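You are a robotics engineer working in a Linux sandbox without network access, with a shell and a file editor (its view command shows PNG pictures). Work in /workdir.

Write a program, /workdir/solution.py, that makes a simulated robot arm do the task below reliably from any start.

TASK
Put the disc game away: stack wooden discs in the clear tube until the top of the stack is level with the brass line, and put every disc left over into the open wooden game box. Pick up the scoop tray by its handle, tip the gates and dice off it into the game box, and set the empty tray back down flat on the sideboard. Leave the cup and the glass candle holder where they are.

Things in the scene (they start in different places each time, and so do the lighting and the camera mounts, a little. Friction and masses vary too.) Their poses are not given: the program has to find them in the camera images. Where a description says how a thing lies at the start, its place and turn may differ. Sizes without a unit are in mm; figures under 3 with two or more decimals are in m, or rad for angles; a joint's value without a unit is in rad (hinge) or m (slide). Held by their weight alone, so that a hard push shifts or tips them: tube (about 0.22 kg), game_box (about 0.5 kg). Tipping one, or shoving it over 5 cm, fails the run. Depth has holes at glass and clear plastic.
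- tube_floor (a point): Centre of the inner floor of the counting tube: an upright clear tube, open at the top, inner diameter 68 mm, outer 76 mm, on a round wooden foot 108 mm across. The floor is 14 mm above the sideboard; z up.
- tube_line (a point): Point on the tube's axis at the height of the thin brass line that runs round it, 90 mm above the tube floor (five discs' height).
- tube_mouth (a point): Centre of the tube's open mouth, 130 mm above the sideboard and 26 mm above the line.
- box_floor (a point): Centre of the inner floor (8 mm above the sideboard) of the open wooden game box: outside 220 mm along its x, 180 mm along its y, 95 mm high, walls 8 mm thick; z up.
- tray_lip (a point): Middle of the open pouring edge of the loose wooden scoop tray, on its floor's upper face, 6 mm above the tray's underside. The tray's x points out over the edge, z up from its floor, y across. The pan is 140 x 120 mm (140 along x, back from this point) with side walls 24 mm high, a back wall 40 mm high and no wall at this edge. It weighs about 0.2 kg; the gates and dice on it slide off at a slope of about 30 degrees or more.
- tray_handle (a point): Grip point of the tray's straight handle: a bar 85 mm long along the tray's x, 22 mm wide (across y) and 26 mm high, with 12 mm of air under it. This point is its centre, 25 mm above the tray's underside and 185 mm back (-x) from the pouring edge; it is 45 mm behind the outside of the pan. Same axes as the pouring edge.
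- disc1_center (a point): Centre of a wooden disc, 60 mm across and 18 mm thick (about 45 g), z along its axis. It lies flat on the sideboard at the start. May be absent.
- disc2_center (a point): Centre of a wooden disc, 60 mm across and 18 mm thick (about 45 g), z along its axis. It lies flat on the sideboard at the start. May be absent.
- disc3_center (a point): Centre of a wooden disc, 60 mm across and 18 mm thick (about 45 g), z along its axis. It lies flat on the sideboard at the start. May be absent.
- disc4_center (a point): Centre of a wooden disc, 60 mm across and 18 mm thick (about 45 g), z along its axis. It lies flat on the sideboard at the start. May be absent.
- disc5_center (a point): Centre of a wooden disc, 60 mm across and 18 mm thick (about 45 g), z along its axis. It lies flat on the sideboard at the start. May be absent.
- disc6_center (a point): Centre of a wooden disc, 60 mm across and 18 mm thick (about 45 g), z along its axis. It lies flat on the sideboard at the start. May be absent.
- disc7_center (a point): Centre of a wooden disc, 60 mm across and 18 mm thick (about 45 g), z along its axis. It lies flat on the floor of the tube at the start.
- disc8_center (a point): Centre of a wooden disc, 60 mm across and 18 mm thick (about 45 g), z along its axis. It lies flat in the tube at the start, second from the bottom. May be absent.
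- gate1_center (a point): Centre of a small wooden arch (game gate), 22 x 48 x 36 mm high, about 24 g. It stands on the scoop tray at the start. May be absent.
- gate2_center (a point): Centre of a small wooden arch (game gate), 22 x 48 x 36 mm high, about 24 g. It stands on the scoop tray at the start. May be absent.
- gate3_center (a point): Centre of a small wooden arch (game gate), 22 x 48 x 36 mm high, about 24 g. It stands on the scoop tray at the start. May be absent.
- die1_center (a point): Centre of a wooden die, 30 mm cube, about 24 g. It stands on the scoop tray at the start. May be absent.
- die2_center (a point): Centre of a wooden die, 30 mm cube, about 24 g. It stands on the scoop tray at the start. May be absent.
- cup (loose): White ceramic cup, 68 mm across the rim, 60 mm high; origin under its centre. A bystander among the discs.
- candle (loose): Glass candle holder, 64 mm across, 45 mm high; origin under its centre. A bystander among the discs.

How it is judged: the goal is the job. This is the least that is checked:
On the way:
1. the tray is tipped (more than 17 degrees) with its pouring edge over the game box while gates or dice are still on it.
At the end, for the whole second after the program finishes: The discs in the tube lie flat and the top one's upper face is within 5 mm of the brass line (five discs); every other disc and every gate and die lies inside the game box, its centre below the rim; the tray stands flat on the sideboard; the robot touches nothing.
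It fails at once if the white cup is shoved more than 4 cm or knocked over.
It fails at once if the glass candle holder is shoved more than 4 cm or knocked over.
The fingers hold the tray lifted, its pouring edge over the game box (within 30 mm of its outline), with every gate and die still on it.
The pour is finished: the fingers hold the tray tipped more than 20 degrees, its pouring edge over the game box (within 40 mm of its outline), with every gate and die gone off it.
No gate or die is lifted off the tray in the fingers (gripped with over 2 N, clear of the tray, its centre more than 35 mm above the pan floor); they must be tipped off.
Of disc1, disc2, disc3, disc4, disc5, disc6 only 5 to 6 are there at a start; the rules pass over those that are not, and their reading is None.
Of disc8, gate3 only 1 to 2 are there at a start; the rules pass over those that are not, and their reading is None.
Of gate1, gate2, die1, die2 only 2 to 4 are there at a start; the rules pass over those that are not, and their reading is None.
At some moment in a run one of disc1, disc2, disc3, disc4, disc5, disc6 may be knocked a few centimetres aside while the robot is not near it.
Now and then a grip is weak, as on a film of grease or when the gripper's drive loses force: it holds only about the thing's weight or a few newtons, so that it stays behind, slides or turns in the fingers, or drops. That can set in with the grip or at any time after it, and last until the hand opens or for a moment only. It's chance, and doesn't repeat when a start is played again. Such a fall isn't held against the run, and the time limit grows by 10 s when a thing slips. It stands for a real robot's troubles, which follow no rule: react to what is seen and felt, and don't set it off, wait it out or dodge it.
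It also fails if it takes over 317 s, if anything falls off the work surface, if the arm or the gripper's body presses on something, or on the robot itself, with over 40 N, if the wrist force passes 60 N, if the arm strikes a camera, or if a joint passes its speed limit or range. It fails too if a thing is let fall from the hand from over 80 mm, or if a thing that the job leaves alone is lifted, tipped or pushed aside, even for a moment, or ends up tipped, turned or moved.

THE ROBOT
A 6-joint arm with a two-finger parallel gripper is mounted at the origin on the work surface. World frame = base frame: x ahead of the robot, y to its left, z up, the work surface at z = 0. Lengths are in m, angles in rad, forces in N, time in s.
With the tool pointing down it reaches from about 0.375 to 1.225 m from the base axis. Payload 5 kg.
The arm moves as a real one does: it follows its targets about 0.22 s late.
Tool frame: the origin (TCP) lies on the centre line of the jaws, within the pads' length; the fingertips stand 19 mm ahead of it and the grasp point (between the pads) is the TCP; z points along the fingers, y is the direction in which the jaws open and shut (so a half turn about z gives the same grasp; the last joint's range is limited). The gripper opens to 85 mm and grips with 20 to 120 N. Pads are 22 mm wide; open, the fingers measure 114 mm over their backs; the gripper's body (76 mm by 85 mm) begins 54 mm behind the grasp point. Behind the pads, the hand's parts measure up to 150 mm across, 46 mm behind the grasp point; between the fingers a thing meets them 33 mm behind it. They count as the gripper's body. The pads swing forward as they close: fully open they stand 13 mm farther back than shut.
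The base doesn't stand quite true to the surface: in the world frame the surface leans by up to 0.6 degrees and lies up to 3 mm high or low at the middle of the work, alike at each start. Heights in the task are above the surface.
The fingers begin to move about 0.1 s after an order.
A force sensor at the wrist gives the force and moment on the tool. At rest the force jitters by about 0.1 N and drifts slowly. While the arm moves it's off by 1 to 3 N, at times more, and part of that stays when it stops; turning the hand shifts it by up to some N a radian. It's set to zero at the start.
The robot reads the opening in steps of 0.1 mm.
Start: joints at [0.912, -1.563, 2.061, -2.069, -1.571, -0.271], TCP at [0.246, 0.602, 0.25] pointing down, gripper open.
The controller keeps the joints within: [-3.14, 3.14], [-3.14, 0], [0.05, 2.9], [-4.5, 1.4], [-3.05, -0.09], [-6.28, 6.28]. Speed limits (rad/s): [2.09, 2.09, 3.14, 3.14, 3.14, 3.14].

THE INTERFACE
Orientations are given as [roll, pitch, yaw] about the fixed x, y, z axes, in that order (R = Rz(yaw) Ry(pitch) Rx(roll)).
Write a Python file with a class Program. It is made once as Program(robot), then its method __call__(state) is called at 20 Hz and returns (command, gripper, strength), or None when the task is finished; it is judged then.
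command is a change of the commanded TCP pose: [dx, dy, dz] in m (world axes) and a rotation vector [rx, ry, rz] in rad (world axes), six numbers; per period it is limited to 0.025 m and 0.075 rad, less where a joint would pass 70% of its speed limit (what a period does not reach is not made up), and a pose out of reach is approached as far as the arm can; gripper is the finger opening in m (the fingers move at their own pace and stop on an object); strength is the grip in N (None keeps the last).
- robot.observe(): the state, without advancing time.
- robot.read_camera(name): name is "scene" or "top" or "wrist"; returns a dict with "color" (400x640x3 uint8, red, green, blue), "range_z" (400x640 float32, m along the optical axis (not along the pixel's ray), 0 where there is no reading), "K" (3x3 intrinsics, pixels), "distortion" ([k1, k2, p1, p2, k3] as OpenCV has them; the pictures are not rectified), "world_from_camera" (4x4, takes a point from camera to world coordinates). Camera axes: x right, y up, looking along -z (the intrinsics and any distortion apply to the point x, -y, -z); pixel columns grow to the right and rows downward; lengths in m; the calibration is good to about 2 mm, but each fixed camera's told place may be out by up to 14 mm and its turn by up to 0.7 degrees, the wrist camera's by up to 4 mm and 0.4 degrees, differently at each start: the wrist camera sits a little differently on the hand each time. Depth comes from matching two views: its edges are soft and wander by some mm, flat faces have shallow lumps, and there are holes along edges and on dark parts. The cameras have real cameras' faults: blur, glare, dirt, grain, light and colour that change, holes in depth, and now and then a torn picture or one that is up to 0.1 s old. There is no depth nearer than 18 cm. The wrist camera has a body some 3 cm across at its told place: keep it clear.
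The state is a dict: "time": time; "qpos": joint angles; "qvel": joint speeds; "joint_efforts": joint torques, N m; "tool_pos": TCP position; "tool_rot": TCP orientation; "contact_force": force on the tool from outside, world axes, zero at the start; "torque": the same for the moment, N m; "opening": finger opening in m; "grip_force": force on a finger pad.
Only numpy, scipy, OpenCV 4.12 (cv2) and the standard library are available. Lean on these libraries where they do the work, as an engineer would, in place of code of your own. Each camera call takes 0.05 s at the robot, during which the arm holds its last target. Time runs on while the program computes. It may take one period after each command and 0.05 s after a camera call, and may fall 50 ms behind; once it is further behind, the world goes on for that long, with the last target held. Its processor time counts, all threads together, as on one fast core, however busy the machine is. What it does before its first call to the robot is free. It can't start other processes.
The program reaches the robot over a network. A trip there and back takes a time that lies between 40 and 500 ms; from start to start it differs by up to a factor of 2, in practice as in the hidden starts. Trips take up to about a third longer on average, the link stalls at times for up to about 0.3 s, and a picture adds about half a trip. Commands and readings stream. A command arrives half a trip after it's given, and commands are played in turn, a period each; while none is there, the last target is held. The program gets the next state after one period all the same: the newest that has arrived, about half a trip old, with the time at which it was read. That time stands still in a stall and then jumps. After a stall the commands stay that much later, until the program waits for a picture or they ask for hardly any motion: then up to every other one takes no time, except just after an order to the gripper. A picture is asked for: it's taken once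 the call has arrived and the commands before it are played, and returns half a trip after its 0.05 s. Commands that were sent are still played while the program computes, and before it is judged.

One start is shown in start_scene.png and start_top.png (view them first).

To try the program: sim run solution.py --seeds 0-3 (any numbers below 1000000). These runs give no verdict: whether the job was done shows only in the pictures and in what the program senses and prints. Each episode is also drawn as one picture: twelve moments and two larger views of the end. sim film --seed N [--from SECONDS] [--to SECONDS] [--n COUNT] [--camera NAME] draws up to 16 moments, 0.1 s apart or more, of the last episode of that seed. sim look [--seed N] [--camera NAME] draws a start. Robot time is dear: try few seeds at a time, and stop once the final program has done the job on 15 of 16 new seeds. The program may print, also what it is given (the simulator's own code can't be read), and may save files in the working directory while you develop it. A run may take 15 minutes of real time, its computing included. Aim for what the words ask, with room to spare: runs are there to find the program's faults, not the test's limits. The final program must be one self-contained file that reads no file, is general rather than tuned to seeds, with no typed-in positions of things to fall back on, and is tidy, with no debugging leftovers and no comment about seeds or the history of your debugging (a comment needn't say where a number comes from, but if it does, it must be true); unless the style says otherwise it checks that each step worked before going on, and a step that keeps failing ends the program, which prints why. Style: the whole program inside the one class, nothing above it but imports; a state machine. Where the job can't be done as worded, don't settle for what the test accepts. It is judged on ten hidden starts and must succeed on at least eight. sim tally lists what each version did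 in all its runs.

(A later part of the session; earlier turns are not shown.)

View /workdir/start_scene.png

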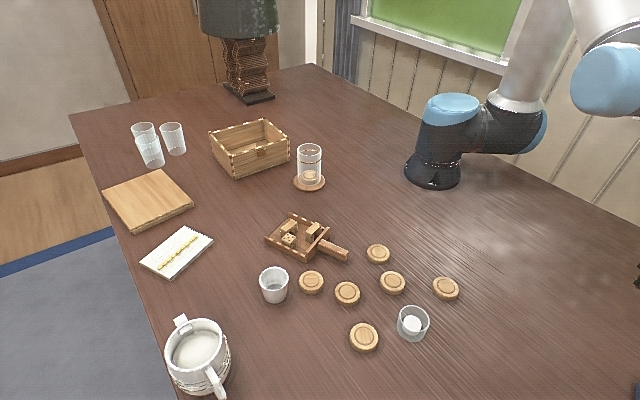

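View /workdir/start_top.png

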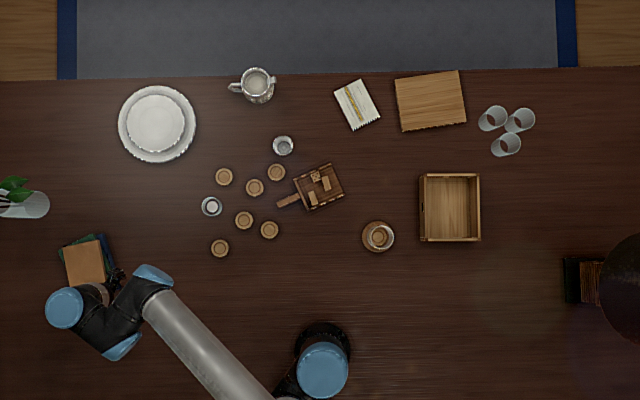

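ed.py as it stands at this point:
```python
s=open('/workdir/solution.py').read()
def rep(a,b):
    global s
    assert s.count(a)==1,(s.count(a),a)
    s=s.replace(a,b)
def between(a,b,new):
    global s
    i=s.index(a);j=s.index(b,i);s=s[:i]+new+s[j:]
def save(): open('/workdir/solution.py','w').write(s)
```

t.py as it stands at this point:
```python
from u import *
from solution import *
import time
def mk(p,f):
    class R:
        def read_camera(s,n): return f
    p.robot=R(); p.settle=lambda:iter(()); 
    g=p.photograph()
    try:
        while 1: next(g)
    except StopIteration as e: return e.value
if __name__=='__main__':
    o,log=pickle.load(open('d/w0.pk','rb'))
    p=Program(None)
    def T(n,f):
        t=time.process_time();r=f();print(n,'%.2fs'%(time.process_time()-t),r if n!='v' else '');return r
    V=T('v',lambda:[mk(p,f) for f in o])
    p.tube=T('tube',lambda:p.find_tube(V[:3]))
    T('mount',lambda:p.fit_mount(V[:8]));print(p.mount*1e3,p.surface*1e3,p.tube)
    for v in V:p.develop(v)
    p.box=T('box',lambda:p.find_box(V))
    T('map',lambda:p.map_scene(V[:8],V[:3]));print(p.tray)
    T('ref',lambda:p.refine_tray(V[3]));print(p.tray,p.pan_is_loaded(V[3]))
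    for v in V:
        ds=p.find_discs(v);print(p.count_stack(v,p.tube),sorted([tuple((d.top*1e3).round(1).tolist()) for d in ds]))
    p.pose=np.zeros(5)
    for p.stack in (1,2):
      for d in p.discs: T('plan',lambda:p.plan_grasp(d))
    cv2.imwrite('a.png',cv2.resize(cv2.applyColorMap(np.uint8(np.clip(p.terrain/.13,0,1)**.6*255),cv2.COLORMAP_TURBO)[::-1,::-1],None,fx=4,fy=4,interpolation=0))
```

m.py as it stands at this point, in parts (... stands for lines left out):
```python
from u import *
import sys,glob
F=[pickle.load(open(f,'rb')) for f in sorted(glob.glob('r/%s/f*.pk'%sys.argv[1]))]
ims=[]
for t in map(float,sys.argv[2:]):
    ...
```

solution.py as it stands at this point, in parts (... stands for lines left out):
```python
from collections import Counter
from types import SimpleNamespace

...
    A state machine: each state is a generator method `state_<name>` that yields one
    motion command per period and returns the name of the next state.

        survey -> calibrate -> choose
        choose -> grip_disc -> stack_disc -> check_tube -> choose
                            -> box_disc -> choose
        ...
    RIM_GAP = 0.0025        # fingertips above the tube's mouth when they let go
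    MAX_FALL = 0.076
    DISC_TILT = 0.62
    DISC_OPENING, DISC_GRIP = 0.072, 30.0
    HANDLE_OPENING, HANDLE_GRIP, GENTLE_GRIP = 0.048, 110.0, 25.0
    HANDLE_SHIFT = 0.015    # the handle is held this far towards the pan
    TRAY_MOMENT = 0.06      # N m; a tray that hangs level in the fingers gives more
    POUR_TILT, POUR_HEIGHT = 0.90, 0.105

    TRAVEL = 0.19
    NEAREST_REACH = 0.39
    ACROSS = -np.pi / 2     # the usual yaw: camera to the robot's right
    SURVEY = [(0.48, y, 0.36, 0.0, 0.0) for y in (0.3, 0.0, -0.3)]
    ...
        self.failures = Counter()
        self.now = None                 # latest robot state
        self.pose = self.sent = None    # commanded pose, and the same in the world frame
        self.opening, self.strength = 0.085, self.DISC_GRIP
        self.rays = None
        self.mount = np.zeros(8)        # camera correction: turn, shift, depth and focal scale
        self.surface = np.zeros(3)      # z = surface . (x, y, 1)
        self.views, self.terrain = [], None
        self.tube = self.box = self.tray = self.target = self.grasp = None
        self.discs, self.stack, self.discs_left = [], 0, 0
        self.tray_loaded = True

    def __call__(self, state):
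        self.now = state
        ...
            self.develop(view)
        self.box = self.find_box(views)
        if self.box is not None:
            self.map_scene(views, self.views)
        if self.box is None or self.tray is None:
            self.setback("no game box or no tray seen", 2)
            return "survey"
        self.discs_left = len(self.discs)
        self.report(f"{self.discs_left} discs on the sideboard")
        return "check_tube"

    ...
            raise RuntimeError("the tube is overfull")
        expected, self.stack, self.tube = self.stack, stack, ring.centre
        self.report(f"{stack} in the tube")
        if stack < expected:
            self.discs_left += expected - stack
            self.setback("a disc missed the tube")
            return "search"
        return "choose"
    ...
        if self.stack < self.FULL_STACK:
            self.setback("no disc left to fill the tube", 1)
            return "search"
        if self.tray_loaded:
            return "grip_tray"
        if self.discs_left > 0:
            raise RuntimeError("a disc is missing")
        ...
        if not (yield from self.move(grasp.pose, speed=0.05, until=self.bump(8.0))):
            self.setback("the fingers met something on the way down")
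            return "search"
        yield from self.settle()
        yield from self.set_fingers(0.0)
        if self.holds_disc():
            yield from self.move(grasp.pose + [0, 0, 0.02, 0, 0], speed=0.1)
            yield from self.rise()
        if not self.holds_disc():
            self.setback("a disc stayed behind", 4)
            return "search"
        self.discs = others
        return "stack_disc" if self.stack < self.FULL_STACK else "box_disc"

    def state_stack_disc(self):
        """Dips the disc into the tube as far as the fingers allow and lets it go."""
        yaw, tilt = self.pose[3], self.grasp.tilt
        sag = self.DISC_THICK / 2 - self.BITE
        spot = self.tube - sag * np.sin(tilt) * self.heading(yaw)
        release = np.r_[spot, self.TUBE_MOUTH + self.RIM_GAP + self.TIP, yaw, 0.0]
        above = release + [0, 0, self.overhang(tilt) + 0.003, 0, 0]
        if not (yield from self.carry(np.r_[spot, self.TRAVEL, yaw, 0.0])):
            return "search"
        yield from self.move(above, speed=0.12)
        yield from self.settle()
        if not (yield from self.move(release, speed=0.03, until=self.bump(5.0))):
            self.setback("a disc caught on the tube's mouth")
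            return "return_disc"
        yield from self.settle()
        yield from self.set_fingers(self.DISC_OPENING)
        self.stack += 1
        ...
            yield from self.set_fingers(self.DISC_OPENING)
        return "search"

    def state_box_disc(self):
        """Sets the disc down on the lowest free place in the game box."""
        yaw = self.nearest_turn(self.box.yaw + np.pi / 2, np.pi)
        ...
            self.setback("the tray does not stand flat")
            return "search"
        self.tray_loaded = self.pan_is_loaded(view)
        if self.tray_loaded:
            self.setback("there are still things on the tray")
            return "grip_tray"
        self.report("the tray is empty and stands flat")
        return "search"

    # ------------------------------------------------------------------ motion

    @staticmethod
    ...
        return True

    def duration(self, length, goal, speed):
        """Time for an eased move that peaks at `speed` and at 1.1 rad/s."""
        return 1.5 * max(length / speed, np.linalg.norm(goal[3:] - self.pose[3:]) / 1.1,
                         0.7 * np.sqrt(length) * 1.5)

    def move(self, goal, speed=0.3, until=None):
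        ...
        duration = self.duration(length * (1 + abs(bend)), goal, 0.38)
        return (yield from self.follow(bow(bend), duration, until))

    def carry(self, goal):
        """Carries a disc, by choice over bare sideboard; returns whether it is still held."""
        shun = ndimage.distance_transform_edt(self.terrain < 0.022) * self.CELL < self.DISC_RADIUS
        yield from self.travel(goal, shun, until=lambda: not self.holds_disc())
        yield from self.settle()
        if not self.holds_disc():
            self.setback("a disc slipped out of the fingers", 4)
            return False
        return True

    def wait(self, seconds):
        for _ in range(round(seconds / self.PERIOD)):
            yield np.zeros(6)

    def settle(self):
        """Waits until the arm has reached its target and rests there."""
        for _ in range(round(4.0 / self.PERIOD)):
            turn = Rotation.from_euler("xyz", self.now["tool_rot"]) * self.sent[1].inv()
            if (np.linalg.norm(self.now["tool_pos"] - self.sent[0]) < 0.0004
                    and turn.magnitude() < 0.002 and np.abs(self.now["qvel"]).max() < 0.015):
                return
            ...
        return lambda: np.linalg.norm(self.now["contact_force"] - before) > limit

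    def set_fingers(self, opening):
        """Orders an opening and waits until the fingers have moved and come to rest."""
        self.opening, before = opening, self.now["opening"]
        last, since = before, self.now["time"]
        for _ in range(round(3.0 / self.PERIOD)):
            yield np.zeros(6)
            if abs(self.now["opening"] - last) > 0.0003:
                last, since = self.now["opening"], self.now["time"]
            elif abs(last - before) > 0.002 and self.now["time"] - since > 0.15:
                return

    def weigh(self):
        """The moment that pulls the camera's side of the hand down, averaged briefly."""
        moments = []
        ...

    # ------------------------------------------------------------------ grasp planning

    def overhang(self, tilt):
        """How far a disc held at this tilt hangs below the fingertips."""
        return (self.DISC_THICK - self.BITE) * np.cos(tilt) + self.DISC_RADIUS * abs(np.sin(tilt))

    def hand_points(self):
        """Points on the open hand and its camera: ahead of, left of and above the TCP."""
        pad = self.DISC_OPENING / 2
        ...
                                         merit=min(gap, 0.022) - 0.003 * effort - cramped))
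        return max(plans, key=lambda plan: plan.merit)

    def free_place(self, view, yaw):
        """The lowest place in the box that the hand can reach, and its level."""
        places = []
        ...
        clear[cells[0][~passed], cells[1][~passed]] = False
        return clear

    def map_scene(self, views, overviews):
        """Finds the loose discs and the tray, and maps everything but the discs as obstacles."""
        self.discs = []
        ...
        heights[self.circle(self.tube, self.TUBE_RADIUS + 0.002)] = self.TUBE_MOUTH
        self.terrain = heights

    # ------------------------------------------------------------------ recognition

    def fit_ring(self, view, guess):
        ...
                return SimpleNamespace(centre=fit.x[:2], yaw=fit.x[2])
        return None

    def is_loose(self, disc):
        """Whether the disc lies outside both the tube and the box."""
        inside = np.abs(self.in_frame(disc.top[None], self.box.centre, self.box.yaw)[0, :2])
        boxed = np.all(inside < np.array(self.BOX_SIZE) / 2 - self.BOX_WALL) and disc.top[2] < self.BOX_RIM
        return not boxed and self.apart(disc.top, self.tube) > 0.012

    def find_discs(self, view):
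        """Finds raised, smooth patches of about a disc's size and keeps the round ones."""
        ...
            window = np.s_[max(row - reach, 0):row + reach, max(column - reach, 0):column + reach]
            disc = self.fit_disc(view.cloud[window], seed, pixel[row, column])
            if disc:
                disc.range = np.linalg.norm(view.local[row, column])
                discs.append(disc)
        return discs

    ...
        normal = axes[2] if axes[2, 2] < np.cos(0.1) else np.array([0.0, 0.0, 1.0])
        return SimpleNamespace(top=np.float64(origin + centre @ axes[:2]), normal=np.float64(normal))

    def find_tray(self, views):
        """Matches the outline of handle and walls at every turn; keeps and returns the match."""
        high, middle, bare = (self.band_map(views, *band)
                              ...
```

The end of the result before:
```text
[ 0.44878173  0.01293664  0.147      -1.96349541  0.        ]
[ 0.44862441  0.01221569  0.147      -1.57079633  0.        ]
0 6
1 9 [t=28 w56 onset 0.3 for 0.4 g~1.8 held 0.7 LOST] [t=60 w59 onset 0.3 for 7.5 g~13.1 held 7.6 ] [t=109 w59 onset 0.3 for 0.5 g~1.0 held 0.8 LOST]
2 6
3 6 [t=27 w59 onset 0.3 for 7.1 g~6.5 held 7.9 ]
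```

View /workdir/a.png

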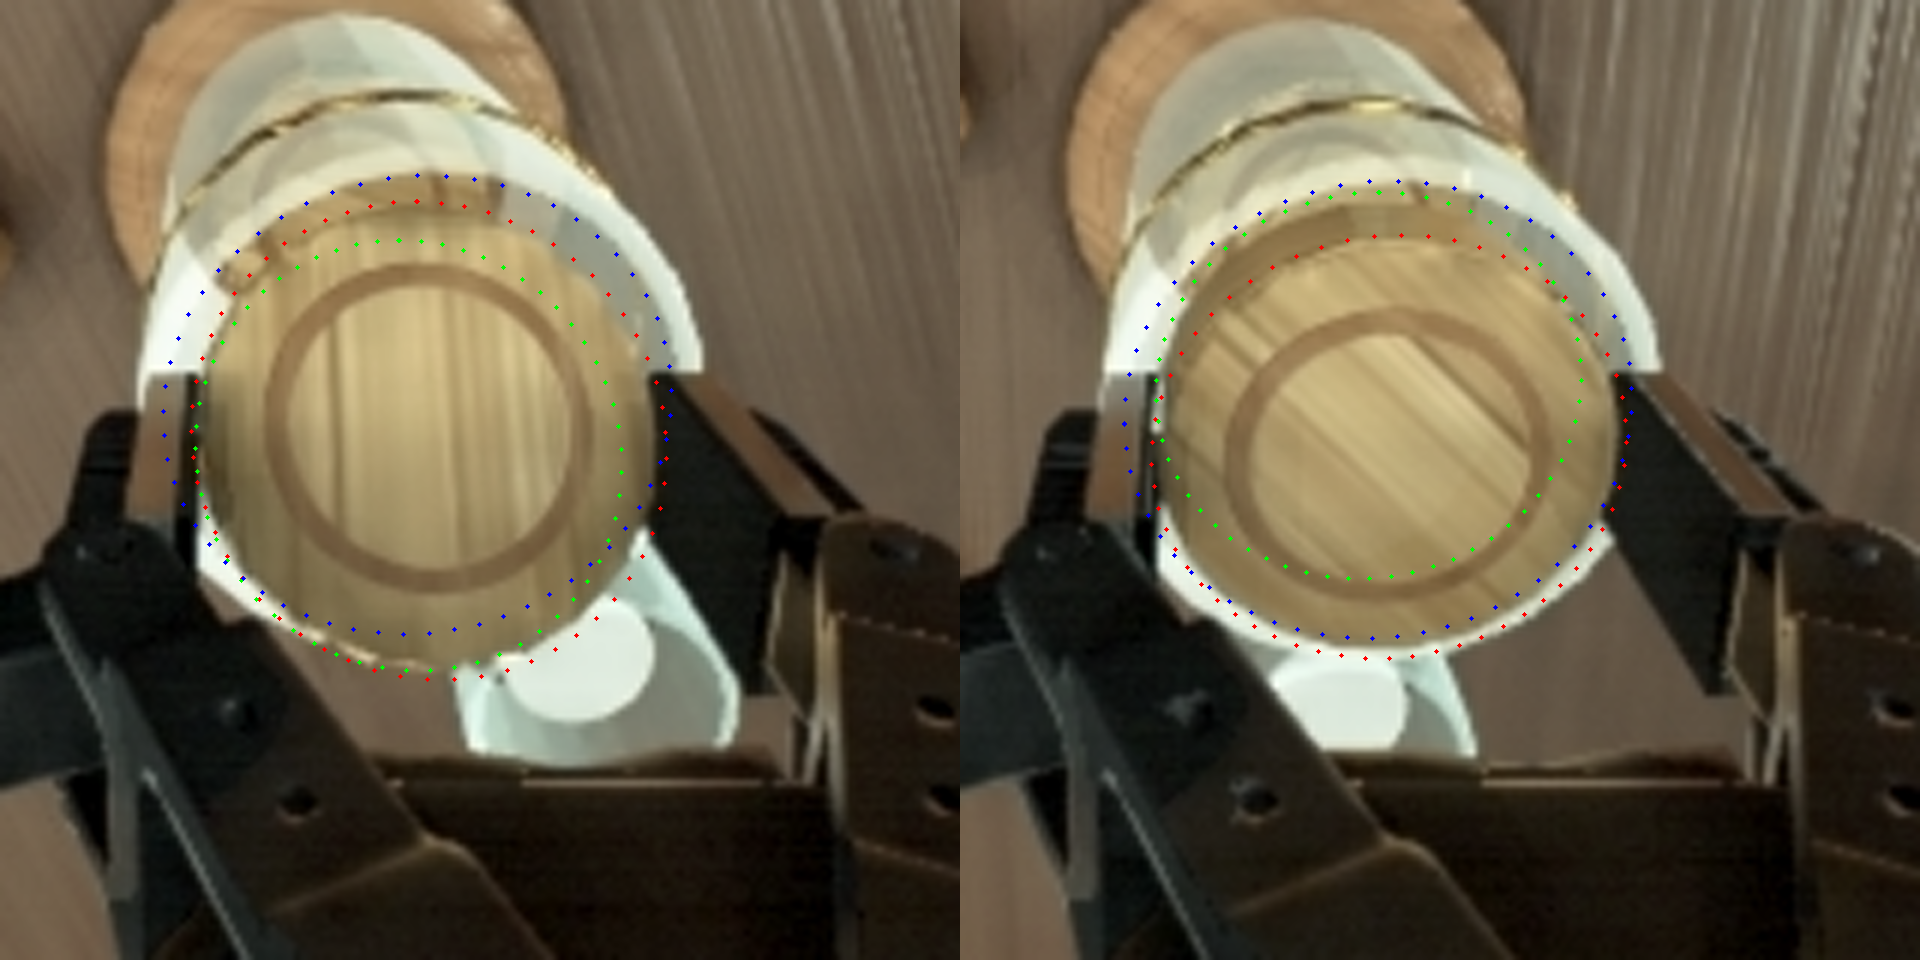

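```bash
cd /workdir; cp solution.py v1.py; python3 - <<'E'
from ed import *
between('        survey -> calibrate','    A pose is','''        survey -> calibrate -> check_tube -> choose
        choose -> grip_disc -> stack_disc -> check_tube
                            -> put_in_box -> choose
        choose -> inspect_tray -> grip_tray -> pour -> set_tray -> inspect_tray -> search
        choose -> grip_stray -> put_in_box
        choose -> done
        a thing lost, or not where it should be -> search -> check_tube
        a step that keeps failing -> failed

''')
rep('''        self.views, self.terrain = [], None
''','''        self.views = []
        self.terrain = self.first_terrain = None    # maps of the obstacles' heights
''')
rep('''        self.discs, self.stack, self.discs_left = [], 0, 0
''','''        self.discs, self.strays = [], []
        self.stack, self.discs_left = 0, 0
''')
rep("self.map_scene(views, self.views)","self.map_scene(views)")
rep('''        self.discs_left = len(self.discs)
''','''        self.discs_left, self.first_terrain = len(self.discs), self.terrain.copy()
''')
between('        if self.tray_loaded:\n            return "grip_tray"','    def state_stack_disc','''        if self.strays:
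            return "grip_stray"
        if self.tray_loaded:
            return "inspect_tray"
        if self.discs_left > 0:
            raise RuntimeError("all in sight is put away, but one disc is not accounted for")
        self.report("the game is put away")
        return "done"

    def state_search(self):
        """Maps the scene afresh, looking farther afield if a disc is not accounted for."""
        yield from self.rise()
        self.opening = self.FULL_OPENING
        views = yield from self.tour(self.SURVEY)
        self.map_scene(views)
        if len(self.discs) < self.discs_left:
            views += yield from self.tour(self.WIDE_SURVEY)
            self.map_scene(views)
        self.strays = self.find_strays(views)
        return "check_tube"

    def state_grip_disc(self):
        """Takes a close look at the chosen disc, grips the top of its rim and lifts it."""
        self.opening, self.strength = self.DISC_OPENING, self.DISC_GRIP
        expected, yaw = self.target.top, self.grasp.pose[3]
        hover = np.r_[expected[:2], expected[2] + self.HOVER, yaw, 0.0]
        if self.apart(self.pose, hover) > 0.005 or self.pose[3] != yaw:
            yield from self.rise()
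            yield from self.travel(np.r_[hover[:2], max(hover[2], self.TRAVEL), hover[3:]])
        yield from self.move(hover)
        view = yield from self.photograph()
        disc = next((d for d in self.update_discs(view) if self.apart(d.top, expected) < 0.012), None)
        if disc is None:
            self.setback("a disc is not where it was", 5)
            moved = self.target not in self.discs and len(self.discs) == self.discs_left
            return "choose" if moved else "search"
        self.target, grasp = disc, self.plan_grasp(disc, view)
        self.grasp = grasp
        if grasp.clearance < 0.001:
            self.setback("no room for the fingers beside a disc")
            return "search"
        if abs(grasp.pose[3] - yaw) > 0.3:
            self.setback("a disc needs another approach", 6)
            return "grip_disc"

        yield from self.move(np.r_[grasp.pose[:2], hover[2], grasp.pose[3:]])
        if not (yield from self.reach_down(grasp.pose, 0.02)):
            return "search"
        yield from self.set_fingers(0.0)
        if self.holds_firmly():
            yield from self.move(grasp.pose + np.r_[grasp.escape, 0.006, 0, 0], speed=0.05)
            yield from self.move(self.pose + [0, 0, 0.008, 0, 0], speed=0.1)
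            yield from self.settle()
        if not self.holds_firmly():
            self.setback("a disc is not held firmly", 7)
            yield from self.set_fingers(self.DISC_OPENING)
            return "grip_disc"
        self.discs = [d for d in self.discs if d is not disc]
        yield from self.rise()
        return "stack_disc" if self.stack < self.FULL_STACK else "put_in_box"

    def state_grip_stray(self):
        """Grips a piece that has ended up on the sideboard, or a disc standing on edge."""
        self.strength = self.DISC_GRIP
        stray = self.strays.pop()
        yaw = self.nearest_turn(stray.yaw, np.pi)
        view = yield from self.look(np.r_[stray.top[:2] - 0.04 * self.heading(yaw), self.TRAVEL, yaw, 0.0])
        stray = next((s for s in self.find_strays([view]) if self.apart(s.top, stray.top) < 0.02), None)
        if stray is None:
            return "choose"
        self.setback("something lies outside the box", 8)
        self.grasp = grasp = self.plan_stray_grasp(stray)
        if grasp.clearance < 0.001:
            raise RuntimeError("no room for the fingers beside a stray piece")
        self.opening = grasp.opening
        yield from self.move(np.r_[grasp.pose[:2], self.TRAVEL, grasp.pose[3:]])
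        if not (yield from self.reach_down(grasp.pose, stray.top[2])):
            return "search"
        yield from self.set_fingers(0.0)
        grasp.width = max(self.now["opening"], 0.015)
        if not self.holds_firmly():
            yield from self.set_fingers(grasp.opening)
            return "search"
        yield from self.rise()
        return "put_in_box"

''')
rep('''        yaw, tilt = self.pose[3], self.grasp.tilt
''','''        yaw, tilt = self.pose[3], self.grasp.tilt
''')
rep("self.overhang(tilt) + 0.003","self.grasp.overhang + 0.003")
rep('''        yield from self.settle()
        if not (yield from self.move(release, speed=0.03, until=self.bump(5.0))):
''','''        yield from self.settle()
        if not self.holds():
            self.setback("a disc slipped out over the tube")
            return "search"
        if not (yield from self.move(release, speed=0.03, until=self.bump(5.0))):
''')
rep('''        if stack < expected:
            self.discs_left += expected - stack
''','''        if expected:
            self.discs_left -= stack - expected
        if stack < expected:
''')
between('    def state_box_disc','    # ------------------------------------------------------------------ motion','''    def state_put_in_box(self):
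        """Sets what the hand holds down on the lowest free place in the game box."""
        yaw = self.nearest_turn(self.box.yaw + np.pi / 2, np.pi)
        lookout = np.r_[self.box.centre - self.CAMERA[0] * self.heading(yaw), self.TRAVEL + 0.02, yaw, 0.0]
        if not (yield from self.carry(lookout)):
            return "search"
        spot, level = self.free_place((yield from self.photograph()), yaw)
        yield from self.move(np.r_[spot, self.TRAVEL, yaw, 0.0])
        low = np.r_[spot, level + 0.005 + self.grasp.overhang + self.TIP, yaw, 0.0]
        yield from self.move(low + [0, 0, 0.015, 0, 0], speed=0.2)
        yield from self.move(low, speed=0.05, until=self.bump(6.0))
        yield from self.settle()
        yield from self.set_fingers(min(self.grasp.width + 0.010, self.DISC_OPENING))
        self.discs_left -= self.grasp.is_disc
        yield from self.rise()
        view = yield from self.look(lookout)
        there = view.points[self.apart(view.points, spot) < 0.02, 2]
        if np.count_nonzero(there > level + 0.010) < 50:
            self.setback("nothing new is seen in the box")
            return "search"
        self.report("one more in the box")
        return "choose"

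    def state_inspect_tray(self):
        """Checks that the tray stands flat, and whether anything is on it."""
        self.opening, self.strength = self.HANDLE_OPENING, self.HANDLE_GRIP
        yaw = self.nearest_turn(self.tray.yaw, 2 * np.pi)
        view = yield from self.look(np.r_[self.tray.handle + 0.01 * self.heading(yaw), self.TRAVEL + 0.02, yaw, 0.0])
        if self.find_tray([view]) is None or not self.refine_tray(view):
            self.setback("the tray is not seen standing flat", 2)
            return "search"
        self.tray_loaded = self.pan_is_loaded(view)
        if self.tray_loaded:
            return "grip_tray"
        self.report("the tray is empty and stands flat")
        return "search"

    def state_grip_tray(self):
        """Grips the tray's handle and checks that the tray comes up level with it."""
        yaw = self.nearest_turn(self.tray.yaw, 2 * np.pi)
        pose = np.r_[self.tray.handle + self.HANDLE_SHIFT * self.heading(yaw), self.HANDLE_MIDDLE, yaw, 0.0]
        self.grasp = SimpleNamespace(pose=pose, width=self.HANDLE_WIDTH)
        yield from self.move(np.r_[pose[:2], self.TRAVEL, pose[3:]])
        if not (yield from self.reach_down(pose, 0.035)):
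            return "search"
        self.grasp.tare = yield from self.weigh()
        yield from self.set_fingers(0.0)
        if self.holds_firmly():
            yield from self.move(pose + [0, 0, 0.015, 0, 0], speed=0.06)
            yield from self.settle()
            if (yield from self.weigh()) - self.grasp.tare > self.TRAY_MOMENT and self.holds_firmly():
                return "pour"
        self.setback("the tray is not held firmly", 4)
        return "set_tray"

    def state_pour(self):
        """Carries the tray over the tube's height to the box and tips it about its edge."""
        yaw = self.nearest_turn(self.box.yaw + np.pi / 2, np.pi)
        lip = self.box.centre - 0.025 * self.heading(yaw)
        carry_height = self.TUBE_MOUTH + 0.020 + self.PAN_FLOOR
        moments = deque(maxlen=4)

        def tipped(angle):
            height = np.interp(angle, [0.05, 0.45], [carry_height, self.POUR_HEIGHT])
            arm = [self.PAN_LIP - self.HANDLE_SHIFT, 0.0, self.PAN_FLOOR - self.HANDLE_MIDDLE]
            return np.r_[np.r_[lip, height] - self.attitude(yaw, angle).apply(arm), yaw, angle]

        def weak():
            return not self.holds_firmly()

        def sagging():
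            moments.append(self.moment() - self.grasp.tare)
            return weak() or (len(moments) == moments.maxlen and max(moments) < self.TRAY_MOMENT)

        level = tipped(0.0)
        if not ((yield from self.move(np.r_[self.pose[:2], level[2], self.pose[3:]], 0.2, sagging))
                and (yield from self.move(level, 0.25, weak))):
            self.setback("the tray slipped on its way to the box", 2)
            return "set_tray"
        if self.poured:
            self.setback("things stayed on the tray", 2)
        self.poured = True
        yield from self.follow(lambda s: tipped(s * self.POUR_TILT), 3.0)
        yield from self.wait(1.0)
        return "set_tray"

    def state_set_tray(self):
        """Sets the tray down where it stood and lets go.

        It goes back high enough to clear the tube even if it has sagged in the fingers, and
        the last stretch down with a loosened grip, so that it can settle flat without force.
        """
        home = self.grasp.pose
        if self.apart(self.pose, home) > 0.01:
            high = max(self.pose[2], self.TRAVEL + 0.06)
            yield from self.move(np.r_[self.pose[:2], high, self.pose[3], 0.0])
            yield from self.move(np.r_[home[:2], high, home[3:]])
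        if self.pose[2] > home[2] + 0.035:
            yield from self.move(np.r_[home[:2], home[2] + 0.035, home[3:]], speed=0.2)
        yield from self.settle()
        if self.holds():
            self.opening, self.strength = min(self.now["opening"] + 0.001, self.HANDLE_WIDTH), self.GENTLE_GRIP
            yield from self.wait(0.3)
            yield from self.move(home + [0, 0, 0.001, 0, 0], speed=0.03, until=self.bump(12.0))
            yield from self.settle()
        else:
            self.setback("the tray slipped out of the fingers", 2)
        yield from self.set_fingers(self.HANDLE_OPENING)
        yield from self.rise()
        return "inspect_tray"

''')
rep("        self.tray_loaded = True\n","        self.tray_loaded, self.poured = True, False\n")
rep("from collections import Counter","from collections import Counter, deque")
rep("self.opening, self.strength = 0.085, self.DISC_GRIP","self.opening, self.strength = self.FULL_OPENING, self.DISC_GRIP")
rep("    DISC_OPENING, DISC_GRIP = 0.072, 30.0","    FULL_OPENING = 0.085\n    DISC_OPENING, DISC_GRIP = 0.072, 30.0")
rep("    TRAVEL = 0.19\n","    TRAVEL, HOVER = 0.19, 0.105\n")
between('    def carry(','    def wait(','''    def carry(self, goal):
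        """Carries a thing, by choice over bare sideboard; returns whether it is still held."""
        shun = ndimage.distance_transform_edt(self.terrain < 0.022) * self.CELL < self.DISC_RADIUS
        yield from self.travel(goal, shun, until=lambda: not self.holds())
        yield from self.settle()
        if not self.holds():
            self.setback("something slipped out of the fingers", 4)
        return self.holds()

    def reach_down(self, pose, slow_stretch):
        """Lowers the open hand to a grasp; returns whether it got there untouched."""
        yield from self.move(pose + [0, 0, slow_stretch, 0, 0], speed=0.2)
        if not (yield from self.move(pose, speed=0.05, until=self.bump(8.0))):
            self.setback("the fingers met something on the way down")
            return False
        yield from self.settle()
        return True

''')
rep('''        """Orders an opening and waits until the fingers have moved and come to rest."""
        self.opening, before = opening, self.now["opening"]
''','''        """Orders an opening and waits until the fingers have come to rest."""
        self.opening, before = opening, self.now["opening"]
''')
rep('''            elif abs(last - before) > 0.002 and self.now["time"] - since > 0.15:
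''','''            elif self.now["time"] - since > 0.15 and (abs(last - before) > 0.002 or abs(last - opening) < 0.001):
''')
between('    def weigh(','    def overhang','''    def moment(self):
        """The moment that pulls the camera's side of the hand down."""
        return self.now["torque"][:2] @ self.heading(self.pose[3] + np.pi / 2)

    def weigh(self):
        moments = []
        for _ in range(4):
            yield np.zeros(6)
            moments.append(self.moment())
        return np.mean(moments)

    def holds(self):
        return abs(self.now["opening"] - self.grasp.width) < 0.005

    def holds_firmly(self):
        return self.holds() and self.now["grip_force"] > 0.6 * self.strength

    # ------------------------------------------------------------------ grasp planning

''')
between('    def hand_points','    def free_place','''    def hand_points(self, opening):
        """Points on the hand and its camera: ahead of, left of and above the TCP."""
        pad = opening / 2
        slices = [(-0.011, 0.011, pad, pad + 0.010), (0.005, 0.011, pad, pad + 0.015),
                  (0.022, 0.018, pad, pad + 0.024), (0.033, 0.020, 0.0, pad), (0.040, 0.020, 0.0, 0.075),
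                  (0.054, 0.038, 0.0, 0.043), (0.075, 0.020, 0.0, 0.075), (0.090, 0.038, 0.0, 0.043),
                  (0.125, 0.040, 0.0, 0.043), (0.160, 0.050, 0.0, 0.050), (0.200, 0.055, 0.0, 0.055)]
        points = [(x, side * y, up) for up, half, inner, outer in slices for side in (-1, 1)
                  for x in np.linspace(-half, half, 3) for y in np.linspace(inner, outer, 4)]
        points += [self.CAMERA + [x, y, -0.02] for x in (-0.02, 0, 0.02) for y in (-0.03, 0, 0.02)]
        return np.array(points)

    def room_gauge(self, heights):
        """A function that gives the least level distance from some points to anything as high."""
        levels = np.array([0.005, 0.008, 0.014, 0.021, 0.03, 0.04, 0.05, 0.063, 0.08, 0.1, 0.12, 0.14, 0.19])
        room = np.array([cv2.distanceTransform(np.uint8(heights < level), cv2.DIST_L2, 5) for level in levels])

        def gauge(points):
            level = np.clip(np.searchsorted(levels, points[:, 2] - 0.002) - 1, 0, None)
            return (room[(level, *self.cells(points))].min() - 0.5) * self.CELL

        return gauge

    def plan_grasp(self, disc, view=None):
        """Picks the yaw with most room round the hand.

        The fingers do not fit into the tube, so over a low stack a flat disc would fall too
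        far. Such a disc is gripped with the hand leaning back: with the hand upright again
        it hangs aslant and its low edge reaches farther down the tube.
        """
        heights = self.terrain.copy()
        for other in self.discs:
            if other is not disc:
                under = self.circle(other.top, self.DISC_RADIUS + 0.002)
                heights[under] = np.maximum(heights[under], other.top[2])
        if view is not None:
            heights = np.fmax(heights, self.height_map([view]))
        self.erase(heights, disc)
        gauge, hand = self.room_gauge(heights), self.hand_points(self.DISC_OPENING)

        stack_top = self.TUBE_FLOOR + self.stack * self.DISC_THICK
        flat_fall = self.TUBE_MOUTH + self.RIM_GAP - self.overhang(0.0) - stack_top
        tilt = self.DISC_TILT if flat_fall > self.MAX_FALL else 0.0
        slope = np.arccos(disc.normal[2])
        if slope > 0:
            downhill = np.arctan2(disc.normal[1], disc.normal[0])
            choices = [(self.nearest_turn(downhill, 2 * np.pi), slope - tilt),
                       (self.nearest_turn(downhill + np.pi, 2 * np.pi), -slope - tilt)]
        else:
            choices = [(self.ACROSS + turn, -tilt) for turn in np.radians(np.arange(-180, 180, 7.5))]
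        plans = []
        for yaw, pitch in choices:
            attitude = self.attitude(yaw, pitch)
            up = attitude.apply([0, 0, 1])
            position = disc.top - self.BITE * disc.normal + self.TIP * up
            gap = min(gauge(position + attitude.apply(hand)),
                      gauge(disc.top + [0, 0, self.HOVER] + self.attitude(yaw, 0.0).apply(hand)))
            cramped = np.hypot(*(position + 0.28 * up)[:2]) < self.NEAREST_REACH or pitch < -0.8
            effort = abs(yaw - self.ACROSS) + (0.0 if view is None else 3 * abs(yaw - self.pose[3]))
            plans.append(SimpleNamespace(pose=np.r_[position, yaw, pitch], clearance=gap,
                                         merit=min(gap, 0.022) - 0.002 * effort - 0.02 * cramped - (gap < 0.001)))
        plan = max(plans, key=lambda plan: plan.merit)
        plan.width, plan.tilt, plan.overhang, plan.is_disc = 2 * self.DISC_RADIUS, tilt, self.overhang(tilt), True

        # A disc that lies against something taller is drawn away from it before it is lifted.
        shifts = [np.zeros(2)] + [0.010 * self.heading(turn) for turn in np.arange(12) * np.pi / 6]
        plan.escape = max(shifts, key=lambda shift: min(gauge((disc.top + np.r_[shift, 0.015])[None]), 0.040))
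        return plan

    def plan_stray_grasp(self, stray):
        """Grips a stray piece across whichever of its sides leaves most room."""
        heights = self.terrain.copy()
        heights[stray.footprint] = 0.0
        gauge, plans = self.room_gauge(heights), []
        for turn in range(4):
            yaw, width = self.nearest_turn(stray.yaw + turn * np.pi / 2, 2 * np.pi), stray.size[turn % 2]
            tips = max(stray.top[2] - 0.030, 0.008)
            pose, opening = np.r_[stray.top[:2], tips + self.TIP + 0.004, yaw, 0.0], width + 0.018
            gap = gauge(pose[:3] + self.attitude(yaw, 0.0).apply(self.hand_points(opening)))
            plans.append(SimpleNamespace(pose=pose, opening=opening, clearance=gap, overhang=tips + 0.004,
                                         is_disc=stray.top[2] > 0.054,
                                         merit=min(gap, 0.01) - 0.1 * width - 0.0005 * abs(yaw - self.ACROSS)))
        return max(plans, key=lambda plan: plan.merit)

''')
between('    def map_scene','    # ------------------------------------------------------------------ recognition','''    def erase(self, heights, disc):
        """Takes a disc, with its blurred edge, out of a height map."""
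        heights[self.circle(disc.top, self.DISC_RADIUS + 0.008) & (heights < disc.top[2] + 0.008)] = 0.0

    def update_discs(self, view):
        """Brings the list of loose discs up to date with a view; returns those seen in it."""
        def outdated(disc):
            there = view.points[self.apart(view.points, disc.top) < 0.012, 2]
            gone = len(there) > 20 and np.median(there) < disc.top[2] - 0.009
            return gone or any(self.apart(disc.top, other.top) < 0.02 for other in seen)

        seen = [disc for disc in self.find_discs(view) if self.is_loose(disc)]
        self.discs = [disc for disc in self.discs if not outdated(disc)] + seen
        return seen

    def map_scene(self, views):
        """Finds the loose discs and the tray, and maps everything but the discs as obstacles."""
        self.discs = []
        sightings = [disc for view in views for disc in self.update_discs(view)]
        self.find_tray(views)
        heights = self.height_map(views)
        heights[ndimage.binary_opening(np.isnan(heights), np.ones((20, 20)))] = 0.2
        heights = np.nan_to_num(heights)
        for disc in sightings:
            self.erase(heights, disc)
        # Glass and thin walls give little depth: they show as space no view could look through.
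        free = np.zeros(self.MAP_SHAPE, bool)
        for disc in self.discs:
            free |= self.circle(disc.top, self.DISC_RADIUS)
        for level, height in ((0.032, 0.048), (0.054, 0.062)):
            free |= np.any([self.seen_through(view, level) for view in views], axis=0)
            heights[~free] = np.maximum(heights[~free], height)
        heights[self.circle(self.tube, self.TUBE_RADIUS + 0.002)] = self.TUBE_MOUTH
        self.terrain = heights

''')
rep('''                disc.range = np.linalg.norm(view.local[row, column])
''','')
rep('''    def find_tray(self''','''    def find_strays(self, views):
        """Finds things of a game piece's size where the sideboard was bare at the start."""
        heights = np.nan_to_num(self.height_map(views))
        new = (heights > 0.015) & ~ndimage.binary_dilation(self.first_terrain > 0.014)
        for disc in self.discs:
            new &= ~self.circle(disc.top, self.DISC_RADIUS + 0.008)
        labels, count = ndimage.label(ndimage.binary_opening(new, np.ones((3, 3))))
        strays = []
        for label in range(1, count + 1):
            blob = labels == label
            top = np.percentile(heights[blob], 90)
            cells = np.argwhere(blob & (heights > 0.6 * top))
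            centre, size, angle = cv2.minAreaRect(np.float32(cells))
            centre, size = self.place_of(centre), np.array(size[::-1]) * self.CELL
            x, y = self.in_frame(centre[None], self.tray.handle, self.tray.yaw)[0]
            on_tray = -0.05 < x < self.PAN_LIP and abs(y) < (self.PAN_HALF if x > 0.035 else self.HANDLE_WIDTH)
            stray = SimpleNamespace(top=np.r_[centre, top], size=size, yaw=np.radians(angle),
                                    footprint=ndimage.binary_dilation(blob, iterations=2))
            if (0.018 < top < 0.066 and 0.011 < size.min() < 0.052 and 0.024 < size.max() < 0.066
                    and np.hypot(*centre) > self.NEAREST_REACH and self.is_loose(stray) and not on_tray):
                strays.append(stray)
        return strays

    def find_tray(self''')
rep('''    def is_loose(self, disc):
        """Whether the disc lies outside both the tube and the box."""
        inside = np.abs(self.in_frame(disc.top[None], self.box.centre, self.box.yaw)[0, :2])
        boxed = np.all(inside < np.array(self.BOX_SIZE) / 2 - self.BOX_WALL) and disc.top[2] < self.BOX_RIM
        return not boxed and self.apart(disc.top, self.tube) > 0.012
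''','''    def is_loose(self, thing):
        """Whether the thing lies outside both the tube and the box."""
        inside = np.abs(self.in_frame(thing.top[None], self.box.centre, self.box.yaw)[0, :2])
        boxed = np.all(inside < np.array(self.BOX_SIZE) / 2 - self.BOX_WALL) and thing.top[2] < self.BOX_RIM
        return not boxed and self.apart(thing.top, self.tube) > 0.012
''')
rep("moved = self.target not in self.discs and len(self.discs) == self.discs_left","moved = all(d is not self.target for d in self.discs) and len(self.discs) == self.discs_left")
rep("0.7 * np.sqrt(length) * 1.5)","np.sqrt(length))")
rep('''        """Time for an eased move that peaks at `speed` and at 1.1 rad/s."""''','''        """Time for an eased move that stays under `speed` and 1.1 rad/s and starts gently."""''')
save()
E
sed -i "s/'box_disc'/'put_in_box'/" dbg.txt
cat > t3.py <<'E'
from t import *
import glob,sys
for tag in sys.argv[1:]:
    F=[pickle.load(open(f,'rb')) for f in sorted(glob.glob('r/%s/f*.pk'%tag))];F=[f for f in F if f['K'][0,0]<250]
    p=Program(None);l=F[-1];p.mount,p.surface=l['mount'],l['surface']
    V=[mk(p,f) for f in F[:7]];p.tube=p.find_tube(V[:3]);p.box=p.find_box(V);t=time.process_time();p.map_scene(V);print(time.process_time()-t);p.first_terrain=p.terrain.copy();p.pose=np.zeros(5);p.stack=2
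    print(tag,[(d.top.round(3).tolist(),round(float(p.plan_grasp(d).clearance),3),p.plan_grasp(d).escape.round(3).tolist()) for d in p.discs])
    S=[f for f in F if f['state']=='search']
    for i in range(0,len(S),3):
        W=[mk(p,f) for f in S[i:i+3]];p.map_scene(W);print('  ',S[i]['t'],[(d.top.round(3).tolist(),round(float(p.plan_grasp(d).clearance),3),p.plan_grasp(d).escape.round(3).tolist()) for d in p.discs],[(s.top,s.size) for s in p.find_strays(W)])
    cv2.imwrite('a.png',cv2.resize(cv2.applyColorMap(np.uint8(np.clip(p.first_terrain/.13,0,1)**.6*255),cv2.COLORMAP_TURBO)[::-1,::-1],None,fx=4,fy=4,interpolation=0))
E
OPENBLAS_NUM_THREADS=1 python3 t3.py 0 1 2 3
```

View /workdir/a.png

```text
2.594257918
0 [([0.66, 0.169, 0.018], 0.027, [0.0, 0.0]), ([0.593, 0.069, 0.018], 0.024, [0.0, 0.0]), ([0.585, 0.259, 0.018], 0.019, [0.0, 0.0]), ([0.538, 0.173, 0.019], 0.018, [0.0, 0.0]), ([0.626, 0.354, 0.018], 0.02, [0.0, 0.0])]
   124.2667 [] []
1.9517372700000006
1 [([0.513, 0.472, 0.019], 0.019, [0.0, 0.0]), ([0.618, 0.167, 0.018], 0.02, [0.0, 0.0]), ([0.657, 0.264, 0.018], 0.038, [0.0, 0.0]), ([0.448, 0.175, 0.018], 0.024, [0.0, 0.0]), ([0.542, 0.27, 0.018], 0.024, [0.0, 0.0]), ([0.376, 0.331, 0.018], 0.014, [0.0, 0.0])]
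   32.1333 [([0.619, 0.167, 0.018], 0.024, [0.0, 0.0]), ([0.635, 0.334, 0.018], 0.007, [-0.005, -0.009]), ([0.513, 0.472, 0.018], 0.065, [0.0, 0.0]), ([0.448, 0.175, 0.018], 0.044, [0.0, 0.0]), ([0.541, 0.27, 0.018], 0.035, [0.0, 0.0]), ([0.375, 0.33, 0.018], 0.024, [0.0, 0.0])] []
   112.95 [([0.635, 0.333, 0.018], 0.002, [-0.005, -0.009]), ([0.375, 0.331, 0.018], 0.028, [0.0, 0.0])] []
   181.95 [] []
2.640561794
2 [([0.551, 0.15, 0.018], 0.022, [0.0, 0.0]), ([0.69, 0.104, 0.019], 0.024, [0.0, 0.0]), ([0.622, 0.228, 0.018], 0.027, [0.0, 0.0]), ([0.453, 0.274, 0.018], 0.027, [0.0, 0.0]), ([0.545, 0.343, 0.018], 0.015, [0.0, 0.0])]
   127.7833 [] []
2.240928914999998
3 [([0.672, 0.08, 0.018], 0.027, [0.0, 0.0]), ([0.44, 0.211, 0.018], 0.02, [0.0, 0.0]), ([0.647, 0.17, 0.018], 0.019, [0.0, 0.0]), ([0.645, 0.303, 0.018], -0.002, [0.0, 0.0]), ([0.532, 0.239, 0.018], 0.018, [0.0, 0.0])]
   46.5917 [([0.659, 0.23, 0.019], -0.002, [-0.009, -0.005]), ([0.531, 0.238, 0.018], 0.024, [0.0, 0.0]), ([0.44, 0.211, 0.018], 0.024, [0.0, 0.0]), ([0.645, 0.301, 0.018], 0.024, [0.0, 0.0])] []
   143.7583 [] []
```

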